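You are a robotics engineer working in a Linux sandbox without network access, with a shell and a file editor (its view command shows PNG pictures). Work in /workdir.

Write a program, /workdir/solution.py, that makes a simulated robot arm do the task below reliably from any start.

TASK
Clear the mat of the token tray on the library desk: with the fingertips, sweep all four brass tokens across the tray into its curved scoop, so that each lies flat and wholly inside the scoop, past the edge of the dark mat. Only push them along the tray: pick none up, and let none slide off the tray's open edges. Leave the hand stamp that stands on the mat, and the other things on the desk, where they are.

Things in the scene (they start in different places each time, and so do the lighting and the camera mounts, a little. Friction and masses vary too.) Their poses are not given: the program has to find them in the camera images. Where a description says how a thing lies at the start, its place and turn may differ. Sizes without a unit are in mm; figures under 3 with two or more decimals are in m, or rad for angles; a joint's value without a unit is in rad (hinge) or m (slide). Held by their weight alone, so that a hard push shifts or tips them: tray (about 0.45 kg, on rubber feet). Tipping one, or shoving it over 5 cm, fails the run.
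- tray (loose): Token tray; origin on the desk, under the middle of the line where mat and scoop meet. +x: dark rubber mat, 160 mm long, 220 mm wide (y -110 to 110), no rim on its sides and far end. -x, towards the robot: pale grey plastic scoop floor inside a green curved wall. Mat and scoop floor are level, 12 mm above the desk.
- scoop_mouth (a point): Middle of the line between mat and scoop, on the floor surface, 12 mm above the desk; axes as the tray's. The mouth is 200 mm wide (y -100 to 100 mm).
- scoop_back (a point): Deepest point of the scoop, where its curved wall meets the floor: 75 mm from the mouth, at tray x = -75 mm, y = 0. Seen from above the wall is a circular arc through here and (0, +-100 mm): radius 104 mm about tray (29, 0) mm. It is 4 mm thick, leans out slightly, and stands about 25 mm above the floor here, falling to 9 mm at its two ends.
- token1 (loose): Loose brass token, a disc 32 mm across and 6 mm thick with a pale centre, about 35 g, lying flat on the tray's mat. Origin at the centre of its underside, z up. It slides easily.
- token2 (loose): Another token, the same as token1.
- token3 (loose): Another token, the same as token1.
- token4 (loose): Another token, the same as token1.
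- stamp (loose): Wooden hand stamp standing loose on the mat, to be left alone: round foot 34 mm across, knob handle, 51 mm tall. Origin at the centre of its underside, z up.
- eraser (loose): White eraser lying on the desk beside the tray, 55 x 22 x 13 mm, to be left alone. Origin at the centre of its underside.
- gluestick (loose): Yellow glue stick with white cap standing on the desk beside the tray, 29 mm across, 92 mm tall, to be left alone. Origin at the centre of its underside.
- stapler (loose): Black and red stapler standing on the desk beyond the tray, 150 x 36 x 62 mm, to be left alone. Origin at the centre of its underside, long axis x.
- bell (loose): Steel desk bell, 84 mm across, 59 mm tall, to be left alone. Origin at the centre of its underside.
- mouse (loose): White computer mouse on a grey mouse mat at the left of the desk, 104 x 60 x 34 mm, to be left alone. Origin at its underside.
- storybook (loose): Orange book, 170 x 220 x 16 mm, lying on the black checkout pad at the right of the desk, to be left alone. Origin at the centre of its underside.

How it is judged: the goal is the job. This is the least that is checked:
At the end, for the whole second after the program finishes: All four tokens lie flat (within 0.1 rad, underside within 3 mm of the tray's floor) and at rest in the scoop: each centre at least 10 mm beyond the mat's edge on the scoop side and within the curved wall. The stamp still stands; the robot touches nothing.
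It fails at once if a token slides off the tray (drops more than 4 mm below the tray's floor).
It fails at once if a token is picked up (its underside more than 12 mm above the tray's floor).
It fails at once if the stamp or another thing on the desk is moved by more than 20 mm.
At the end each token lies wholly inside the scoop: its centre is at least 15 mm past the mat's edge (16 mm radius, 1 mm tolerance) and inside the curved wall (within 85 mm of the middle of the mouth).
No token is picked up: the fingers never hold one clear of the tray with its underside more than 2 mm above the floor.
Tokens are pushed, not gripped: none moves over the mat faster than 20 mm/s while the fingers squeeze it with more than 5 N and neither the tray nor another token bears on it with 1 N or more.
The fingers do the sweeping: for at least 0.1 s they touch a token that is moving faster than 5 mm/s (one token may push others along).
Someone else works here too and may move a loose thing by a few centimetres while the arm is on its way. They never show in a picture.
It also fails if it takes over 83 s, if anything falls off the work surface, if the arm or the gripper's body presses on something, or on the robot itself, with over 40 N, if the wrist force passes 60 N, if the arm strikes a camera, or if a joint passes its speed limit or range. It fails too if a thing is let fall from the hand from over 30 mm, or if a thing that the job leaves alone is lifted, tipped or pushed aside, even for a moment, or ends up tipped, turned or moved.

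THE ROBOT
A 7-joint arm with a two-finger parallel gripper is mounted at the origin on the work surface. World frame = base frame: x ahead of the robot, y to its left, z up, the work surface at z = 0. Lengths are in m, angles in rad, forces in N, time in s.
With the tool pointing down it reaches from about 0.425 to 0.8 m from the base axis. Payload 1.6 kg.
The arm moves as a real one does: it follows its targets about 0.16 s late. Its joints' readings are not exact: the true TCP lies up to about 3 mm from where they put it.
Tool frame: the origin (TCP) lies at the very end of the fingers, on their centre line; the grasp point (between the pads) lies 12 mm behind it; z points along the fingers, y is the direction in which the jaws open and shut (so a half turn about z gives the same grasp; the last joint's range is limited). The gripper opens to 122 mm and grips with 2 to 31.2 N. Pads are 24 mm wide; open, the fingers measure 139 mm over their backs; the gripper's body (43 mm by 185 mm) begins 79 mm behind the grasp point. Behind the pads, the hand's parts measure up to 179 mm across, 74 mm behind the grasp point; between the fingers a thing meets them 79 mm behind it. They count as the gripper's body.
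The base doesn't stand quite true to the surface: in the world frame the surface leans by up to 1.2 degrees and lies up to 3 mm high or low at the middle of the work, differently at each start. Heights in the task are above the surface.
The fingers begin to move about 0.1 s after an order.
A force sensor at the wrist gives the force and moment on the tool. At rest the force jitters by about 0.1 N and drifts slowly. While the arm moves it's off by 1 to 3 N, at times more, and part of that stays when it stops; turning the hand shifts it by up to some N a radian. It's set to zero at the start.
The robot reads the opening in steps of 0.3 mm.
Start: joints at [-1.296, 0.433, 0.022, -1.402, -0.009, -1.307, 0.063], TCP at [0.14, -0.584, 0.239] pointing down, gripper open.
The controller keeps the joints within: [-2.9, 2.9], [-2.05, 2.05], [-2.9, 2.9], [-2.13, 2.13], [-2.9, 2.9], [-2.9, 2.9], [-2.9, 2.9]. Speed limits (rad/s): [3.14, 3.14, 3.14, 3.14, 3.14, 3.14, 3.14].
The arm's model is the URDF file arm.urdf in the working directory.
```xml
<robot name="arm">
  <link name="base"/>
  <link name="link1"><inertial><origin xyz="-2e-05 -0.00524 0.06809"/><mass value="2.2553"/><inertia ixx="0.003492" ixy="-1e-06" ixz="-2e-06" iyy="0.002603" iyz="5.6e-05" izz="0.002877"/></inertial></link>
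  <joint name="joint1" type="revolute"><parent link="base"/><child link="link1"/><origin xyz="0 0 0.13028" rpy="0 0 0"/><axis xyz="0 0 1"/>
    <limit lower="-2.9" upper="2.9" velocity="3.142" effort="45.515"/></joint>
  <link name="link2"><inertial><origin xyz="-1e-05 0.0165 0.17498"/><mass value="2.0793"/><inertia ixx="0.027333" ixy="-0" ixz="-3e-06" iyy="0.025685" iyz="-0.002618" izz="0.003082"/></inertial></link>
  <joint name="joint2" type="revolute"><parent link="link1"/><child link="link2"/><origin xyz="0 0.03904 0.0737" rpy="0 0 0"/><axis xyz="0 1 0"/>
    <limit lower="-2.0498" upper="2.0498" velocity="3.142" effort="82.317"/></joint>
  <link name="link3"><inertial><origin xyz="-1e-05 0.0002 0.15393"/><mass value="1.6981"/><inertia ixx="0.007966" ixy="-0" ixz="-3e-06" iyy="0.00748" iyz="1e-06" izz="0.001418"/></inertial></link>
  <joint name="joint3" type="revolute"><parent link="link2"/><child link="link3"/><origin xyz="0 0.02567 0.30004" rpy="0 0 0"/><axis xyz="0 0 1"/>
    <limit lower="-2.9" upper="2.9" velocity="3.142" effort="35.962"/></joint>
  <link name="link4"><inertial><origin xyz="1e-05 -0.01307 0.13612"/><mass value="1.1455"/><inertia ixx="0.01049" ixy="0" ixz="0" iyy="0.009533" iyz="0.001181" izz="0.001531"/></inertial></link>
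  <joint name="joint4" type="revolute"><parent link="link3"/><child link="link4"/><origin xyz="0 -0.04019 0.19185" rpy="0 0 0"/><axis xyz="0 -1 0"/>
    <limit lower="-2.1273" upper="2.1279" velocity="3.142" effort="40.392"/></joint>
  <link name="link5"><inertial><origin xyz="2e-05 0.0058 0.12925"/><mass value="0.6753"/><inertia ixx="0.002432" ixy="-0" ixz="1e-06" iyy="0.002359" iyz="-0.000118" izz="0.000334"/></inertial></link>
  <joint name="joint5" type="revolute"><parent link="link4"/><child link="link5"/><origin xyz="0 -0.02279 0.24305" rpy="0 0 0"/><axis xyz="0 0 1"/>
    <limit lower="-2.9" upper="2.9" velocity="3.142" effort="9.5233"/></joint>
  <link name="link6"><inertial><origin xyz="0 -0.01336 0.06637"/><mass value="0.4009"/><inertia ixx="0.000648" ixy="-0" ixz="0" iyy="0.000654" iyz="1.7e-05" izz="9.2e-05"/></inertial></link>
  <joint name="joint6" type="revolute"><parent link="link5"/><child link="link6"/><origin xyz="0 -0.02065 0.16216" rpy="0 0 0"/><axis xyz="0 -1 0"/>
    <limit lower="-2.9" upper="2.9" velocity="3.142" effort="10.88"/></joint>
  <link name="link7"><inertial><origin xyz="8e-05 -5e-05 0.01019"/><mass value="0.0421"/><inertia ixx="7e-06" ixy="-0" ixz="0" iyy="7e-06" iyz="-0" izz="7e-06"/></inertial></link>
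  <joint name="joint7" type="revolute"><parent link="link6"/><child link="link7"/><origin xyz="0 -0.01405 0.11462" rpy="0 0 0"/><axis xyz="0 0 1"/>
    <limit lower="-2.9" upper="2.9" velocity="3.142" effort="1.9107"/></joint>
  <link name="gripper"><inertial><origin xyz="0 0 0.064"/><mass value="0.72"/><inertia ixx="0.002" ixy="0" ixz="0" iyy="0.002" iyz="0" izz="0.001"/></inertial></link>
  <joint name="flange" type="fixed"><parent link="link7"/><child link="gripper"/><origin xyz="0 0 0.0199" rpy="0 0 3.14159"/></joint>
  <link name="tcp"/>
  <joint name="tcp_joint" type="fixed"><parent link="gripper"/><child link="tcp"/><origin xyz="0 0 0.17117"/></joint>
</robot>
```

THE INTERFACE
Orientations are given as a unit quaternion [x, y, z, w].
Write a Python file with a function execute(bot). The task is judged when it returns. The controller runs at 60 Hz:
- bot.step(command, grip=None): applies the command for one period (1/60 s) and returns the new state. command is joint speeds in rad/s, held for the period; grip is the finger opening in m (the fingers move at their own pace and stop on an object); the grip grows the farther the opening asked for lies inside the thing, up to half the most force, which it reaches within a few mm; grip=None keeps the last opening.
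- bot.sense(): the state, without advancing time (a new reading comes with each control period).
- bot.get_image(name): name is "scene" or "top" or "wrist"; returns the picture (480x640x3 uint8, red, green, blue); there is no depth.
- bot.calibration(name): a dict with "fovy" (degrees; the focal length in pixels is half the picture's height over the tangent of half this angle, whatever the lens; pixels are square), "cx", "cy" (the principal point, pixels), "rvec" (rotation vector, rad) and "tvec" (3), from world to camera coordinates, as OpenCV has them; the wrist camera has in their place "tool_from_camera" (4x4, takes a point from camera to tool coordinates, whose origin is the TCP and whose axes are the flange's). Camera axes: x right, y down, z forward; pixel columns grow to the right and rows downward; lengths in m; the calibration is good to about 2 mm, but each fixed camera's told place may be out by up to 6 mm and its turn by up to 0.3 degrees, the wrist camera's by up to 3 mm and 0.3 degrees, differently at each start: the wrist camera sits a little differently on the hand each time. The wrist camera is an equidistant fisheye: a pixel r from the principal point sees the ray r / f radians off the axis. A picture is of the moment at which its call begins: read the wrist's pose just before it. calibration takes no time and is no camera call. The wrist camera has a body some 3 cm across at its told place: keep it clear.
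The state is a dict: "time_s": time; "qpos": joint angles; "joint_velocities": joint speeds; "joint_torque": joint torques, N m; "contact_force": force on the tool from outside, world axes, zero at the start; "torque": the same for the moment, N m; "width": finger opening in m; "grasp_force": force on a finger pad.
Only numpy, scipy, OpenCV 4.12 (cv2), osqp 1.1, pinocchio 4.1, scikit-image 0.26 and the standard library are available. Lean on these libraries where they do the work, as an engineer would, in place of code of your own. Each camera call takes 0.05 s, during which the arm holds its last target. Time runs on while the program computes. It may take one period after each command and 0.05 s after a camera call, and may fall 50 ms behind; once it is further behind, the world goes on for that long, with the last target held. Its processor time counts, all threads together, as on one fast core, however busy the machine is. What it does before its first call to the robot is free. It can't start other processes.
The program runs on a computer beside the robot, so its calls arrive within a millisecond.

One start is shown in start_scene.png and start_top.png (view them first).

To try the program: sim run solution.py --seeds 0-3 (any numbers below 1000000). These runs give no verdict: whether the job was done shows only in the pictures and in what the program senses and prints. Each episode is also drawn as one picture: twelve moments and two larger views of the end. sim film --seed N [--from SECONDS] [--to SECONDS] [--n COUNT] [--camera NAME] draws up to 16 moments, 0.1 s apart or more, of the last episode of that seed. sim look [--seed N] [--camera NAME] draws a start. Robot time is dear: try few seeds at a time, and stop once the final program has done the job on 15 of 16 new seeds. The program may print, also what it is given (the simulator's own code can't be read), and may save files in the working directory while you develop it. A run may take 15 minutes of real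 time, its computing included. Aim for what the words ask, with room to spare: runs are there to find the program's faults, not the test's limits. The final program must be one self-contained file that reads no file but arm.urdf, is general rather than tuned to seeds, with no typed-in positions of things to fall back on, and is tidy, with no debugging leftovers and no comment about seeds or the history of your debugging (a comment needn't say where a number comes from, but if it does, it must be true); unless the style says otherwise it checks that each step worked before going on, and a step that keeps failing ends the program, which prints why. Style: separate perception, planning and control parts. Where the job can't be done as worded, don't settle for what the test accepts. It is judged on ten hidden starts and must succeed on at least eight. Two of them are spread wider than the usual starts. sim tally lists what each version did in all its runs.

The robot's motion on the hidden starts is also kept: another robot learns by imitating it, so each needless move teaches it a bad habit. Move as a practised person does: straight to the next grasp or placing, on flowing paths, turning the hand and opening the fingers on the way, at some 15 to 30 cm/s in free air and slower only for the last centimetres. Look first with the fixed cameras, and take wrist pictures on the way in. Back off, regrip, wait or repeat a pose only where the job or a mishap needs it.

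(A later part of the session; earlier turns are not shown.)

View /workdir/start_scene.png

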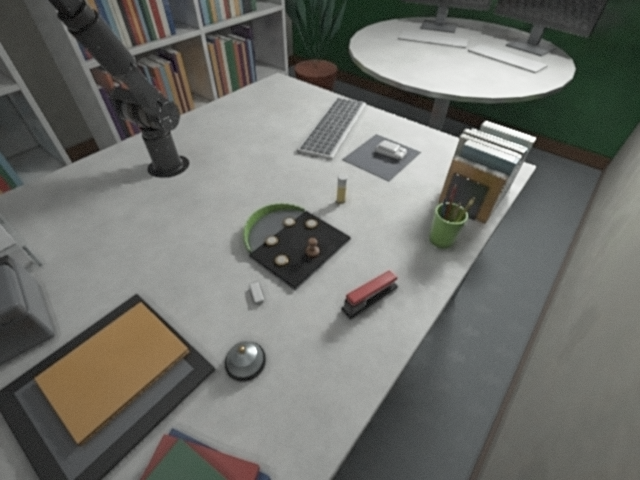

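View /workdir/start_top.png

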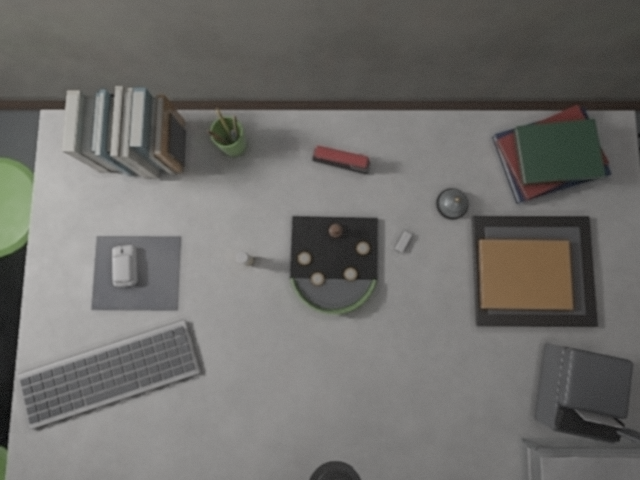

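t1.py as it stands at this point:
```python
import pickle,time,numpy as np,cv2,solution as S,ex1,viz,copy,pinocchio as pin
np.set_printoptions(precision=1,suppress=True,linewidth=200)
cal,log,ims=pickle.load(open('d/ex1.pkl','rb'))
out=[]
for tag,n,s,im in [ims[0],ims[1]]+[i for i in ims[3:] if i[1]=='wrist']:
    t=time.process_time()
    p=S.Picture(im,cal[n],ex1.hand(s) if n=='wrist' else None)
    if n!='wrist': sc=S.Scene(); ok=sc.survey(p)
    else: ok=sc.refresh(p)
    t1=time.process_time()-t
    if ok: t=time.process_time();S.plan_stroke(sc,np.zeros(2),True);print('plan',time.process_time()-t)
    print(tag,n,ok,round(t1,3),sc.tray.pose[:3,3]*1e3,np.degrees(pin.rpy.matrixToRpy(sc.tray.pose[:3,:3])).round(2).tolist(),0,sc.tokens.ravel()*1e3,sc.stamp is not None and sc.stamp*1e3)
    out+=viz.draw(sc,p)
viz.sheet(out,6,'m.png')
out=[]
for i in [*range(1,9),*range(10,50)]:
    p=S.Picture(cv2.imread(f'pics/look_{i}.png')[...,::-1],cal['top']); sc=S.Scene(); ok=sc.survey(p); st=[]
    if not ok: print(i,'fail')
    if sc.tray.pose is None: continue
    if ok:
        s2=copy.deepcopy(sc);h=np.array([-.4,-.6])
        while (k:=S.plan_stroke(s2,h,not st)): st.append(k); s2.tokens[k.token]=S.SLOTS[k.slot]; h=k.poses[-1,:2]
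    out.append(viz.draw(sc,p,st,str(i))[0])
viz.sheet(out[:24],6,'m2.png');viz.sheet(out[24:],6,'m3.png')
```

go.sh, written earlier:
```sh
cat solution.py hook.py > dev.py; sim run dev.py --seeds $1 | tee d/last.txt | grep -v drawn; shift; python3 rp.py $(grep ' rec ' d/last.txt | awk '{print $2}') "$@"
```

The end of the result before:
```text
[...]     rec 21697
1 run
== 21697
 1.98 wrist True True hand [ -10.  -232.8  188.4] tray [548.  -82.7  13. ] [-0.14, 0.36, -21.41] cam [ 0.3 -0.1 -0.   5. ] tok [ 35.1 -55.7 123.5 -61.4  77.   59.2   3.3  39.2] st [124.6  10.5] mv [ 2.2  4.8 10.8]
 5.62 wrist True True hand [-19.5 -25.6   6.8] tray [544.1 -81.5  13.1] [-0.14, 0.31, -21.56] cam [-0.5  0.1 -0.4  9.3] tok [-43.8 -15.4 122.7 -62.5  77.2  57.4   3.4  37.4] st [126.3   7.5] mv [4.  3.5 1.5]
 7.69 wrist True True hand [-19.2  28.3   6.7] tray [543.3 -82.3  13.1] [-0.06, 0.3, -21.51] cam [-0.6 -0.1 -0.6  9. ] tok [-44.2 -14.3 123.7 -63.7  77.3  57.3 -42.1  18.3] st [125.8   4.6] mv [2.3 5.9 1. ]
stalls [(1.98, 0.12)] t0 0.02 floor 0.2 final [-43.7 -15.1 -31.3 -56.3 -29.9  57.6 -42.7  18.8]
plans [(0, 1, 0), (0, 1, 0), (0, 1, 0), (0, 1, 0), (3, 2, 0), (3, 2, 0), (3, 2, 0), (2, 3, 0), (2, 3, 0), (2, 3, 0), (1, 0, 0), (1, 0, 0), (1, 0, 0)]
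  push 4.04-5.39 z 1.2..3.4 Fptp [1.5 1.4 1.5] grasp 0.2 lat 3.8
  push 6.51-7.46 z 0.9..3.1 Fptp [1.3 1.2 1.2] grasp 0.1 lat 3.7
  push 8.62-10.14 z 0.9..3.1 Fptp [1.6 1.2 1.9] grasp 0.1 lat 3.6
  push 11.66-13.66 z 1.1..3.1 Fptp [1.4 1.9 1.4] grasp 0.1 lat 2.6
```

```bash
cd /workdir && grep -c sweep solution.py; python3 t1.py | grep -c fail; bash go.sh 108-111 | grep -v ' wrist True'
```

```text
4
0
seed 108: ran (17.14 s, 0.56 s of it while the program computed)
  peaks (forces smoothed over 0.04 s; joint_speed as a share of its limit): {'wrist_N': 2.2, 'joint_speed': 0.41}
  printed:
    All four tokens are in the scoop.
    rec 28103
seed 109: ran (16.39 s, 0.34 s of it while the program computed)
  peaks (forces smoothed over 0.04 s; joint_speed as a share of its limit): {'wrist_N': 1.99, 'joint_speed': 0.28}
  printed:
    All four tokens are in the scoop.
    rec 18591
seed 110: ran (17.15 s, 0.37 s of it while the program computed)
  peaks (forces smoothed over 0.04 s; joint_speed as a share of its limit): {'wrist_N': 2.08, 'joint_speed': 0.26}
  printed:
    All four tokens are in the scoop.
    rec 43382
seed 111: ran (16.23 s, 0.6 s of it while the program computed)
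  peaks (forces smoothed over 0.04 s; joint_speed as a share of its limit): {'wrist_N': 2.72, 'joint_speed': 0.54}
  printed:
    All four tokens are in the scoop.
    rec 70787
4 run
== 28103
stalls [(0.02, 0.2), (2.33, 0.16), (2.81, 0.12), (3.17, 0.13), (9.24, 0.12), (15.43, 0.14)] t0 0.02 floor 1.8 final [-42.6  18.8 -27.5 -56.8 -29.8  55.1 -42.6 -18.8]
plans [(1, 0, 4), (1, 0, 4), (1, 0, 4), (1, 0, 4), (3, 1, 0), (3, 1, 0), (3, 1, 0), (0, 2, 10), (0, 2, 10), (0, 2, 10), (2, 3, 0), (2, 3, 0), (2, 3, 0)]
  push 4.42-5.74 z 1.4..4.0 Fptp [2.1 2.  1.3] grasp 0.2 lat 1.3
  push 6.94-9.01 z 0.7..3.1 Fptp [1.8 1.7 2.2] grasp 0.2 lat 2.3
  push 10.22-11.64 z 1.2..3.1 Fptp [2.  1.6 1.6] grasp 0.1 lat 2.1
  push 12.84-14.57 z 0.7..3.1 Fptp [1.4 1.9 1.6] grasp 0.2 lat 1.8
== 18591
stalls [(0.02, 0.14), (2.27, 0.13), (3.06, 0.17), (5.97, 0.12), (8.28, 0.12)] t0 0.02 floor 0.2 final [-27.1  53.  -41.3 -21.8 -40.   15.6 -27.8 -59.2]
plans [(3, 0, 0), (3, 0, 0), (3, 0, 0), (3, 0, 0), (2, 2, 0), (2, 2, 0), (2, 2, 0), (1, 1, 0), (1, 1, 1), (1, 1, 1), (0, 3, 0), (0, 3, 0), (0, 3, 0)]
  push 4.46-5.46 z 1.4..3.4 Fptp [1.6 1.4 1.3] grasp 0.1 lat 1.2
  push 6.62-7.69 z 1.6..3.2 Fptp [1.6 1.6 0.9] grasp 0.2 lat 6.1
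  push 8.88-10.74 z 0.7..3.3 Fptp [2.6 1.9 1.8] grasp 0.2 lat 2.4
  push 12.07-13.99 z 0.5..3.3 Fptp [1.3 1.5 2. ] grasp 0.5 lat 2.3
== 43382
stalls [(0.02, 0.14), (2.51, 0.17), (3.33, 0.14), (6.03, 0.12), (6.4, 0.13)] t0 0.02 floor -1.1 final [-41.5  19.2 -28.   55.6 -30.5 -55.9 -41.2 -19.4]
plans [(3, 1, 0), (3, 1, 0), (3, 1, 0), (3, 1, 0), (0, 2, 5), (0, 2, 5), (0, 2, 5), (1, 3, 0), (1, 3, 0), (1, 3, 0), (2, 0, 0), (2, 0, 0), (2, 0, 0)]
  push 4.78-5.80 z 1.6..3.4 Fptp [1.2 2.  1.1] grasp 0.3 lat 5.0
  push 7.00-8.45 z 1.2..3.1 Fptp [2.5 2.1 1.6] grasp 0.1 lat 3.4
  push 9.65-11.38 z 0.9..3.5 Fptp [2.  1.5 2.1] grasp 0.7 lat 2.5
  push 12.67-14.75 z 0.7..2.9 Fptp [1.7 1.8 1.8] grasp 0.3 lat 5.0
== 70787
stalls [(0.02, 0.12), (2.52, 0.19), (3.05, 0.14), (3.44, 0.13), (14.41, 0.23)] t0 0.02 floor -0.3 final [-29.9  54.7 -28.2 -57.6 -43.3 -19.8 -42.4  17.2]
plans [(1, 0, 0), (1, 0, 0), (1, 0, 0), (1, 0, 0), (3, 2, 0), (3, 2, 0), (3, 2, 0), (0, 3, 0), (0, 3, 0), (0, 3, 0), (2, 1, 0), (2, 1, 0), (2, 1, 0)]
  push 4.88-6.03 z 1.5..3.4 Fptp [1.7 2.  1.3] grasp 0.2 lat 3.4
  push 7.03-7.84 z 1.1..2.9 Fptp [1.4 1.7 1.4] grasp 0.2 lat 5.8
  push 8.88-10.12 z 0.9..2.9 Fptp [1.3 1.4 1.2] grasp 0.1 lat 2.4
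  push 11.39-13.56 z 0.5..3.1 Fptp [1.4 2.4 1.6] grasp 0.2 lat 2.1
```

```bash
cd /workdir && md5sum solution.py && sim run solution.py --seeds 200-203
```

```text
b5ace5153c5905afb6b2c2de6b3a9d05  solution.py
seed 200: ran (16.57 s, 0.12 s of it while the program computed)
  peaks (forces smoothed over 0.04 s; joint_speed as a share of its limit): {'wrist_N': 2.19, 'joint_speed': 0.4}
  printed:
    All four tokens are in the scoop.
seed 201: ran (15.42 s, 0.12 s of it while the program computed)
  peaks (forces smoothed over 0.04 s; joint_speed as a share of its limit): {'wrist_N': 2.06, 'joint_speed': 0.37}
  printed:
    All four tokens are in the scoop.
seed 202: ran (17.52 s, 0.2 s of it while the program computed)
  peaks (forces smoothed over 0.04 s; joint_speed as a share of its limit): {'wrist_N': 2.54, 'joint_speed': 0.26}
  printed:
    All four tokens are in the scoop.
seed 203: ran (16.14 s, 0.12 s of it while the program computed)
  peaks (forces smoothed over 0.04 s; joint_speed as a share of its limit): {'wrist_N': 1.87, 'joint_speed': 0.42}
  printed:
    All four tokens are in the scoop.
seed 200 drawn, picture: /workdir/pics/film_38_200.png
seed 201 drawn, picture: /workdir/pics/film_38_201.png
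seed 202 drawn, picture: /workdir/pics/film_38_202.png
seed 203 drawn, picture: /workdir/pics/film_38_203.png
4 run
```

View /workdir/pics/film_38_200.png

View /workdir/pics/film_38_202.png

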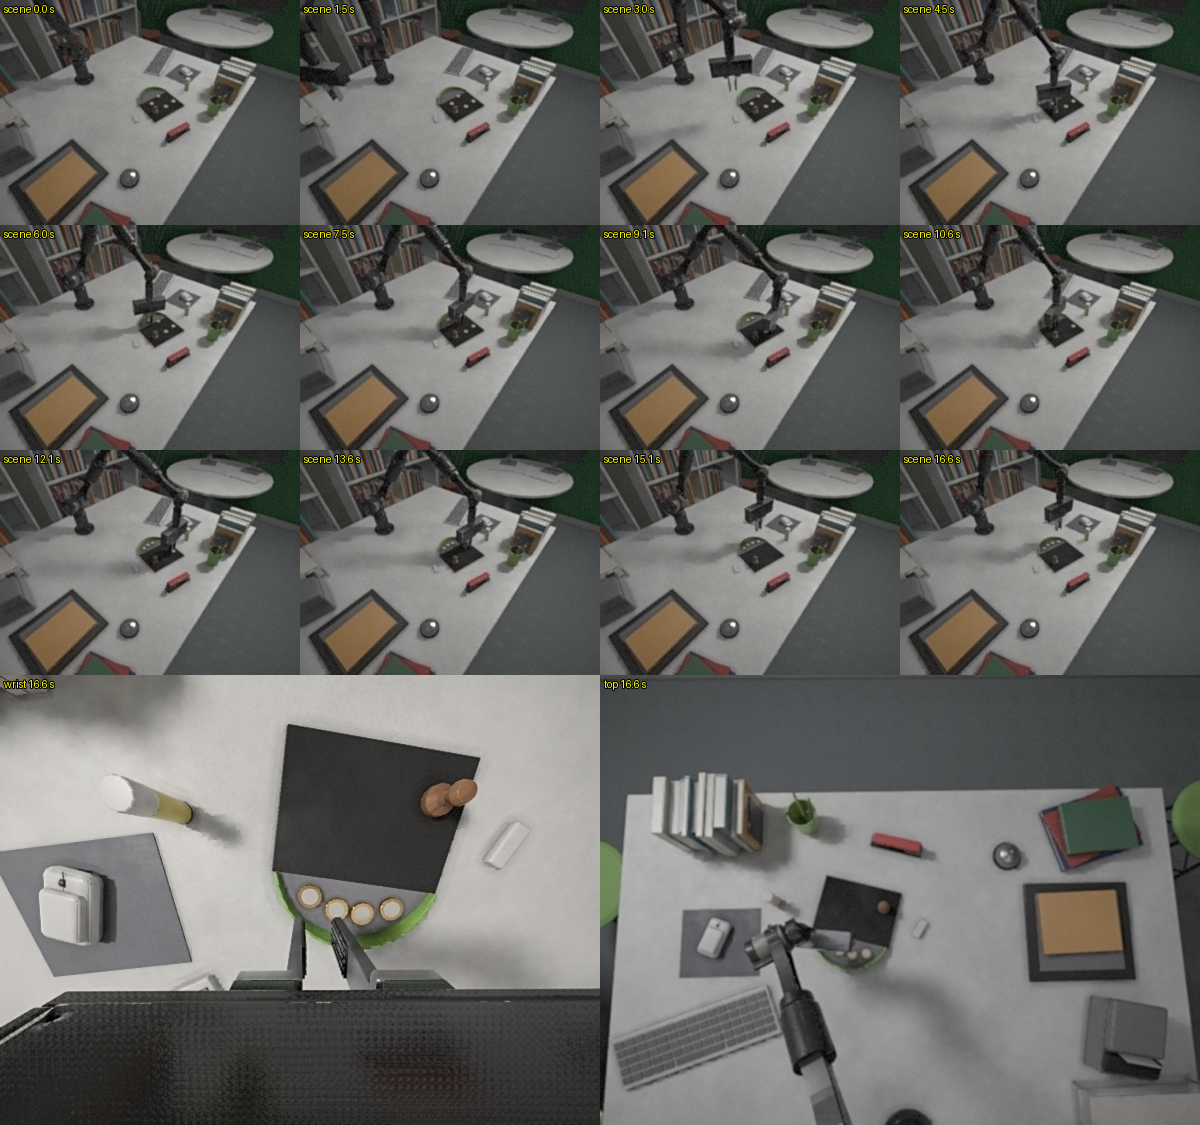

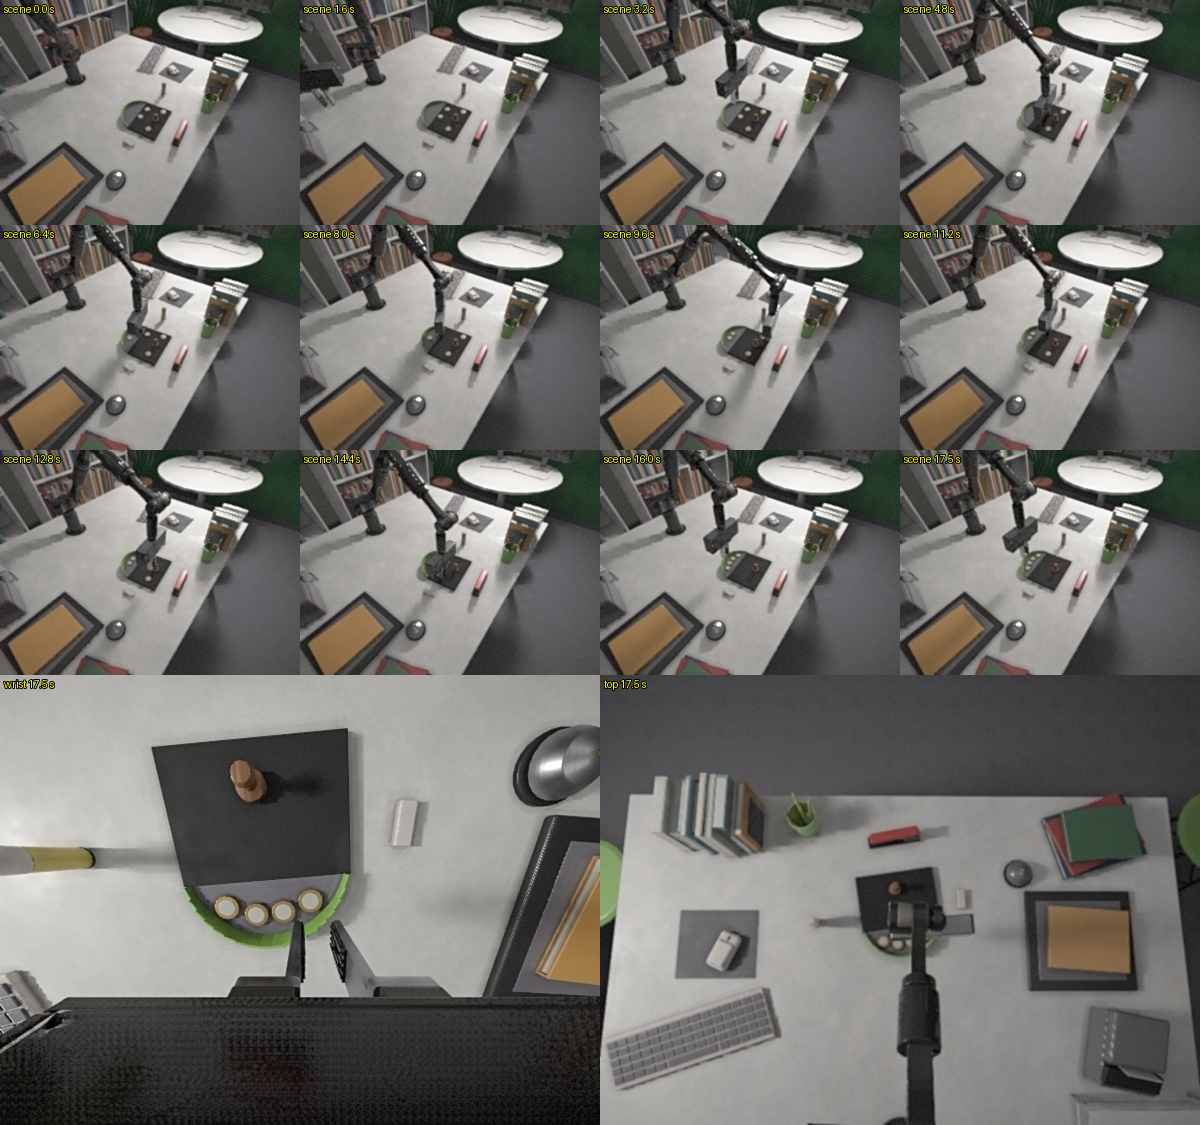

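```bash
cd /workdir && sim run solution.py --seeds 204-209
```

```text
seed 204: ran (16.14 s, 0.11 s of it while the program computed)
  peaks (forces smoothed over 0.04 s; joint_speed as a share of its limit): {'wrist_N': 2.44, 'joint_speed': 0.32}
  printed:
    All four tokens are in the scoop.
seed 205: ran (17.0 s, 0.08 s of it while the program computed)
  peaks (forces smoothed over 0.04 s; joint_speed as a share of its limit): {'wrist_N': 1.95, 'joint_speed': 0.28}
  printed:
    All four tokens are in the scoop.
seed 206: ran (16.65 s, 0.1 s of it while the program computed)
  peaks (forces smoothed over 0.04 s; joint_speed as a share of its limit): {'wrist_N': 2.54, 'joint_speed': 0.22}
  printed:
    All four tokens are in the scoop.
seed 207: ran (18.07 s, 0.12 s of it while the program computed)
  peaks (forces smoothed over 0.04 s; joint_speed as a share of its limit): {'wrist_N': 2.2, 'joint_speed': 0.49}
  printed:
    All four tokens are in the scoop.
seed 208: ran (16.87 s, 0.12 s of it while the program computed)
  peaks (forces smoothed over 0.04 s; joint_speed as a share of its limit): {'wrist_N': 3.39, 'joint_speed': 0.28}
  printed:
    All four tokens are in the scoop.
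seed 209: ran (17.9 s, 0.07 s of it while the program computed)
  peaks (forces smoothed over 0.04 s; joint_speed as a share of its limit): {'wrist_N': 3.46, 'joint_speed': 0.49}
  printed:
    All four tokens are in the scoop.
seed 204 drawn, picture: /workdir/pics/film_44_204.png
seed 205 drawn, picture: /workdir/pics/film_44_205.png
seed 206 drawn, picture: /workdir/pics/film_44_206.png
seed 207 drawn, picture: /workdir/pics/film_44_207.png
seed 208 drawn, picture: /workdir/pics/film_44_208.png
seed 209 drawn, picture: /workdir/pics/film_44_209.png
6 run
```

```bash
cd /workdir && sim run solution.py --seeds 210-215
```

```text
seed 210: ran (16.66 s, 0.09 s of it while the program computed)
  peaks (forces smoothed over 0.04 s; joint_speed as a share of its limit): {'wrist_N': 2.13, 'joint_speed': 0.47}
  printed:
    All four tokens are in the scoop.
seed 211: ran (16.62 s, 0.12 s of it while the program computed)
  peaks (forces smoothed over 0.04 s; joint_speed as a share of its limit): {'wrist_N': 1.82, 'joint_speed': 0.42}
  printed:
    All four tokens are in the scoop.
seed 212: ran (15.49 s, 0.09 s of it while the program computed)
  peaks (forces smoothed over 0.04 s; joint_speed as a share of its limit): {'wrist_N': 2.11, 'joint_speed': 0.38}
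  printed:
    All four tokens are in the scoop.
seed 213: ran (16.82 s, 0.11 s of it while the program computed)
  peaks (forces smoothed over 0.04 s; joint_speed as a share of its limit): {'wrist_N': 2.45, 'joint_speed': 0.3}
  printed:
    All four tokens are in the scoop.
seed 214: ran (16.72 s, 0.1 s of it while the program computed)
  peaks (forces smoothed over 0.04 s; joint_speed as a share of its limit): {'wrist_N': 2.8, 'joint_speed': 0.3}
  printed:
    All four tokens are in the scoop.
seed 215: ran (16.25 s)
  peaks (forces smoothed over 0.04 s; joint_speed as a share of its limit): {'wrist_N': 2.55, 'joint_speed': 0.49}
  printed:
    All four tokens are in the scoop.
seed 210 drawn, picture: /workdir/pics/film_50_210.png
seed 211 drawn, picture: /workdir/pics/film_50_211.png
seed 212 drawn, picture: /workdir/pics/film_50_212.png
seed 213 drawn, picture: /workdir/pics/film_50_213.png
seed 214 drawn, picture: /workdir/pics/film_50_214.png
seed 215 drawn, picture: /workdir/pics/film_50_215.png
6 run
```

```bash
cd /workdir && cat > sheet.py <<'EOF'
import cv2, glob, numpy as np
ends, diffs = [], []
for s in range(200,216):
    im = cv2.imread(sorted(glob.glob(f'pics/film_*_{s}.png'))[-1])
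    e = cv2.resize(im[675:1015, 60:560], (400,272), interpolation=cv2.INTER_AREA)
    cv2.putText(e,str(s),(4,266),0,0.7,(0,255,255),2); ends.append(e)
    a, b = im[0:225,0:300], im[450:675,900:1200]
    ga, gb = (cv2.cvtColor(x,cv2.COLOR_BGR2GRAY) for x in (a,b))
    d = cv2.resize(cv2.merge([gb,gb,ga])[50:200,70:270], (400,300), interpolation=cv2.INTER_CUBIC)
    cv2.putText(d,str(s),(4,294),0,0.7,(0,255,255),2); diffs.append(d)
for n,l in (('ends',ends),('diffs',diffs)):
    cv2.imwrite(f'd/{n}.png', np.vstack([np.hstack(l[i:i+4]) for i in range(0,16,4)]))
EOF
python3 sheet.py; sim tally | tail -30; md5sum solution.py; python3 -m pyflakes solution.py 2>&1 | head; grep -n -i -E 'seed|debug|print\(|open\(' solution.py
```

View /workdir/d/ends.png

View /workdir/d/diffs.png

```text
versions 1-2: 2 runs
version 3, ex2.py: 2 runs, on seeds 2-3; peak wrist force 2 N, highest fall 0 mm, largest shift of a thing to be left alone 0 mm
version 4, dev.py: 1 runs, on seeds 2; peak wrist force 5 N, highest fall 0 mm, largest shift of a thing to be left alone 2 mm
version 5, dev.py: 1 runs, on seeds 2; peak wrist force 2 N, highest fall 0 mm, largest shift of a thing to be left alone 0 mm
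version 6, dev.py: 6 runs, on seeds 3-8; peak wrist force 4 N, highest fall 0 mm, largest shift of a thing to be left alone 0 mm
version 7, dev.py: 3 runs, on seeds 10,12,25; peak wrist force 5 N, highest fall 0 mm, largest shift of a thing to be left alone 0 mm
version 8, inj.py: 1 runs, on seeds 14; peak wrist force 2 N, highest fall 0 mm, largest shift of a thing to be left alone 0 mm
version 9, inj.py: 1 runs, on seeds 16; peak wrist force 9 N, highest fall 0 mm, largest shift of a thing to be left alone 0 mm
version 10, inj.py: 1 runs, on seeds 5; peak wrist force 2 N, highest fall 0 mm, largest shift of a thing to be left alone 0 mm
version 11, inj.py: 3 runs, on seeds 4,12,25; peak wrist force 10 N, highest fall 0 mm, largest shift of a thing to be left alone 0 mm
version 12, dev.py: 8 runs, on seeds 100-107; peak wrist force 12 N, highest fall 0 mm, largest shift of a thing to be left alone 0 mm
version 13, dev.py: 5 runs, on seeds 100,108-111; peak wrist force 3 N, highest fall 0 mm, largest shift of a thing to be left alone 0 mm
version 14, solution.py as it stands: 16 runs, on seeds 200-215; peak wrist force 4 N, highest fall 0 mm, largest shift of a thing to be left alone 0 mm
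b5ace5153c5905afb6b2c2de6b3a9d05  solution.py
979:            print(f"Looking again: {reason}.")
1094:        print("All four tokens are in the scoop.")
1096:        print(f"Stopped: {error}.")
```

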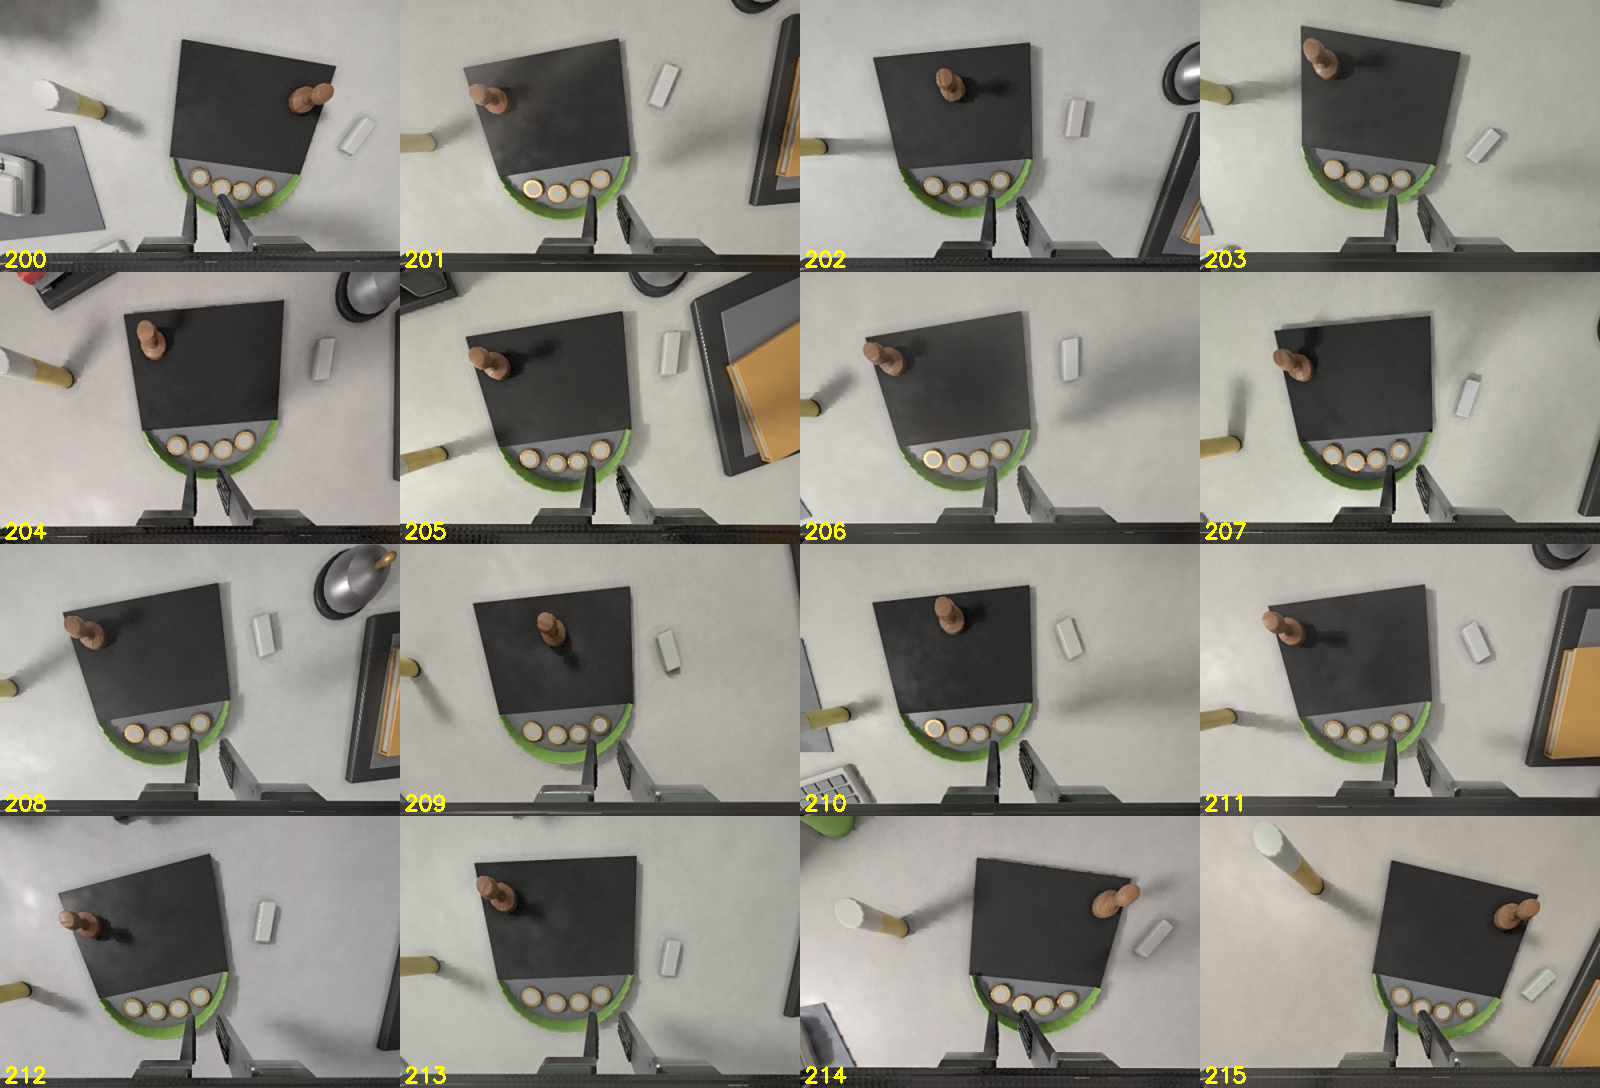

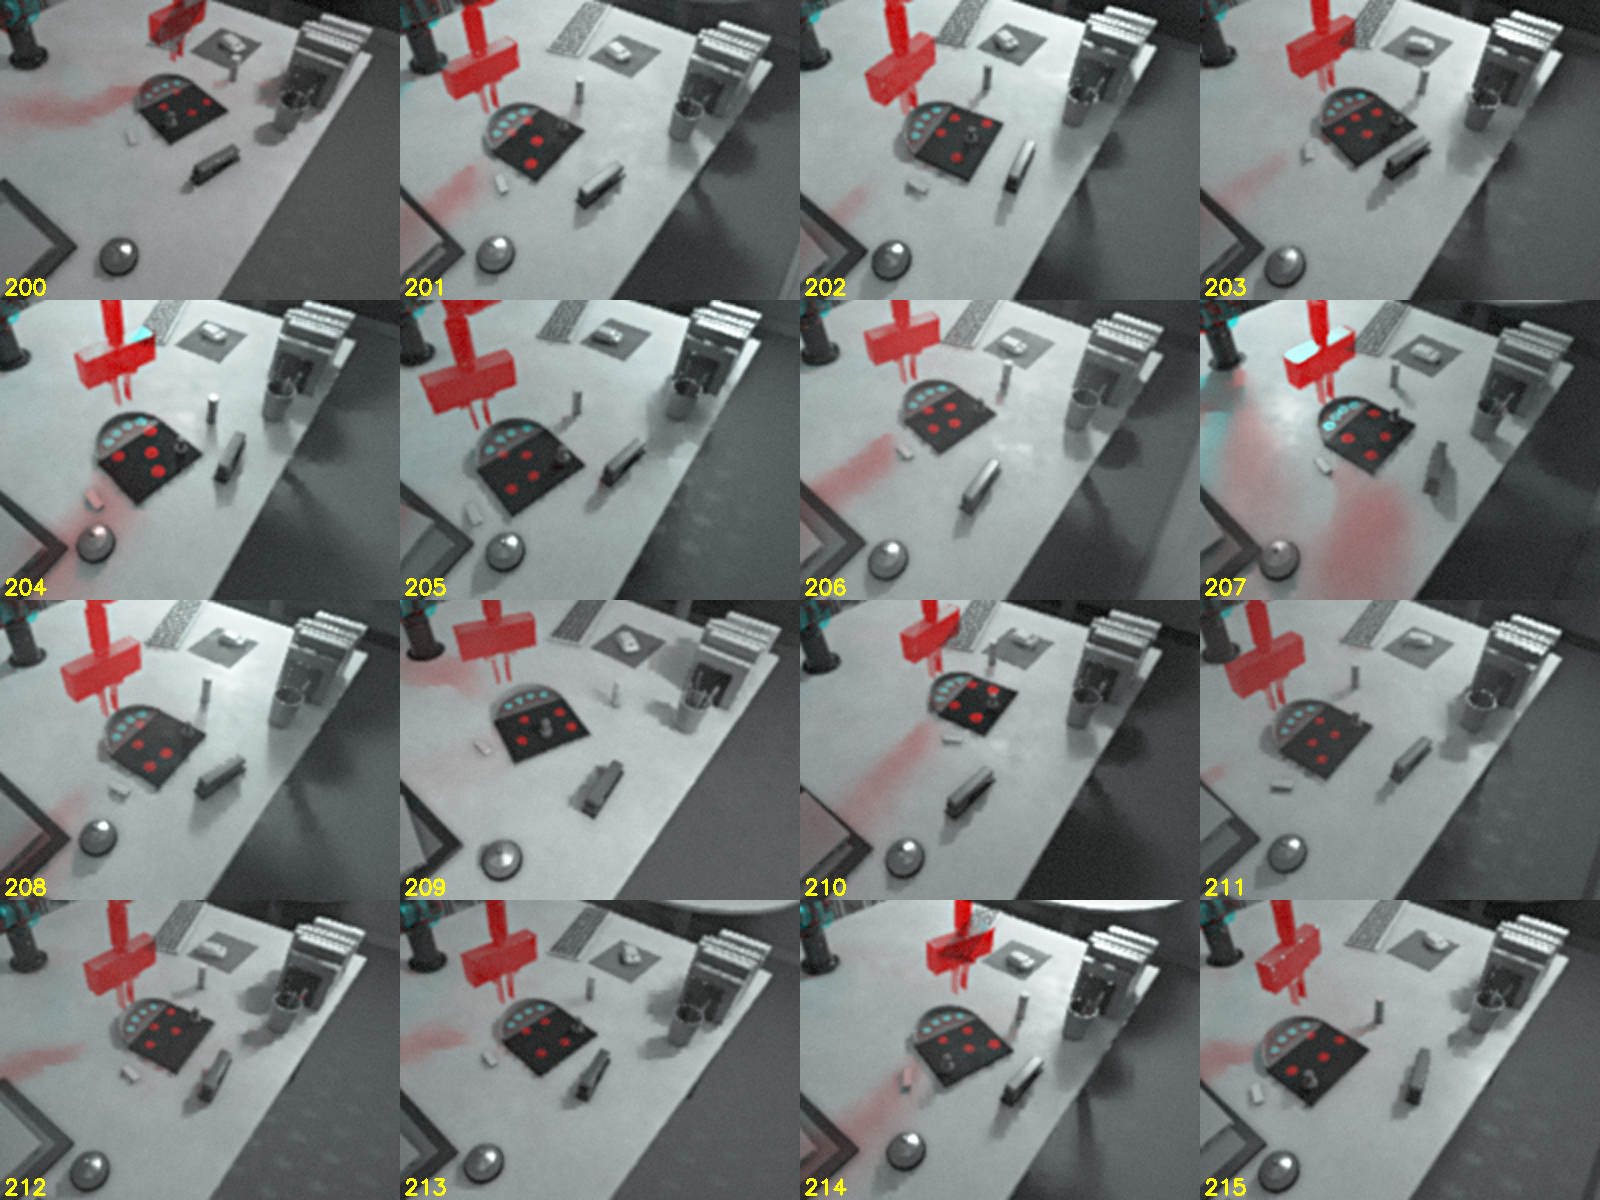

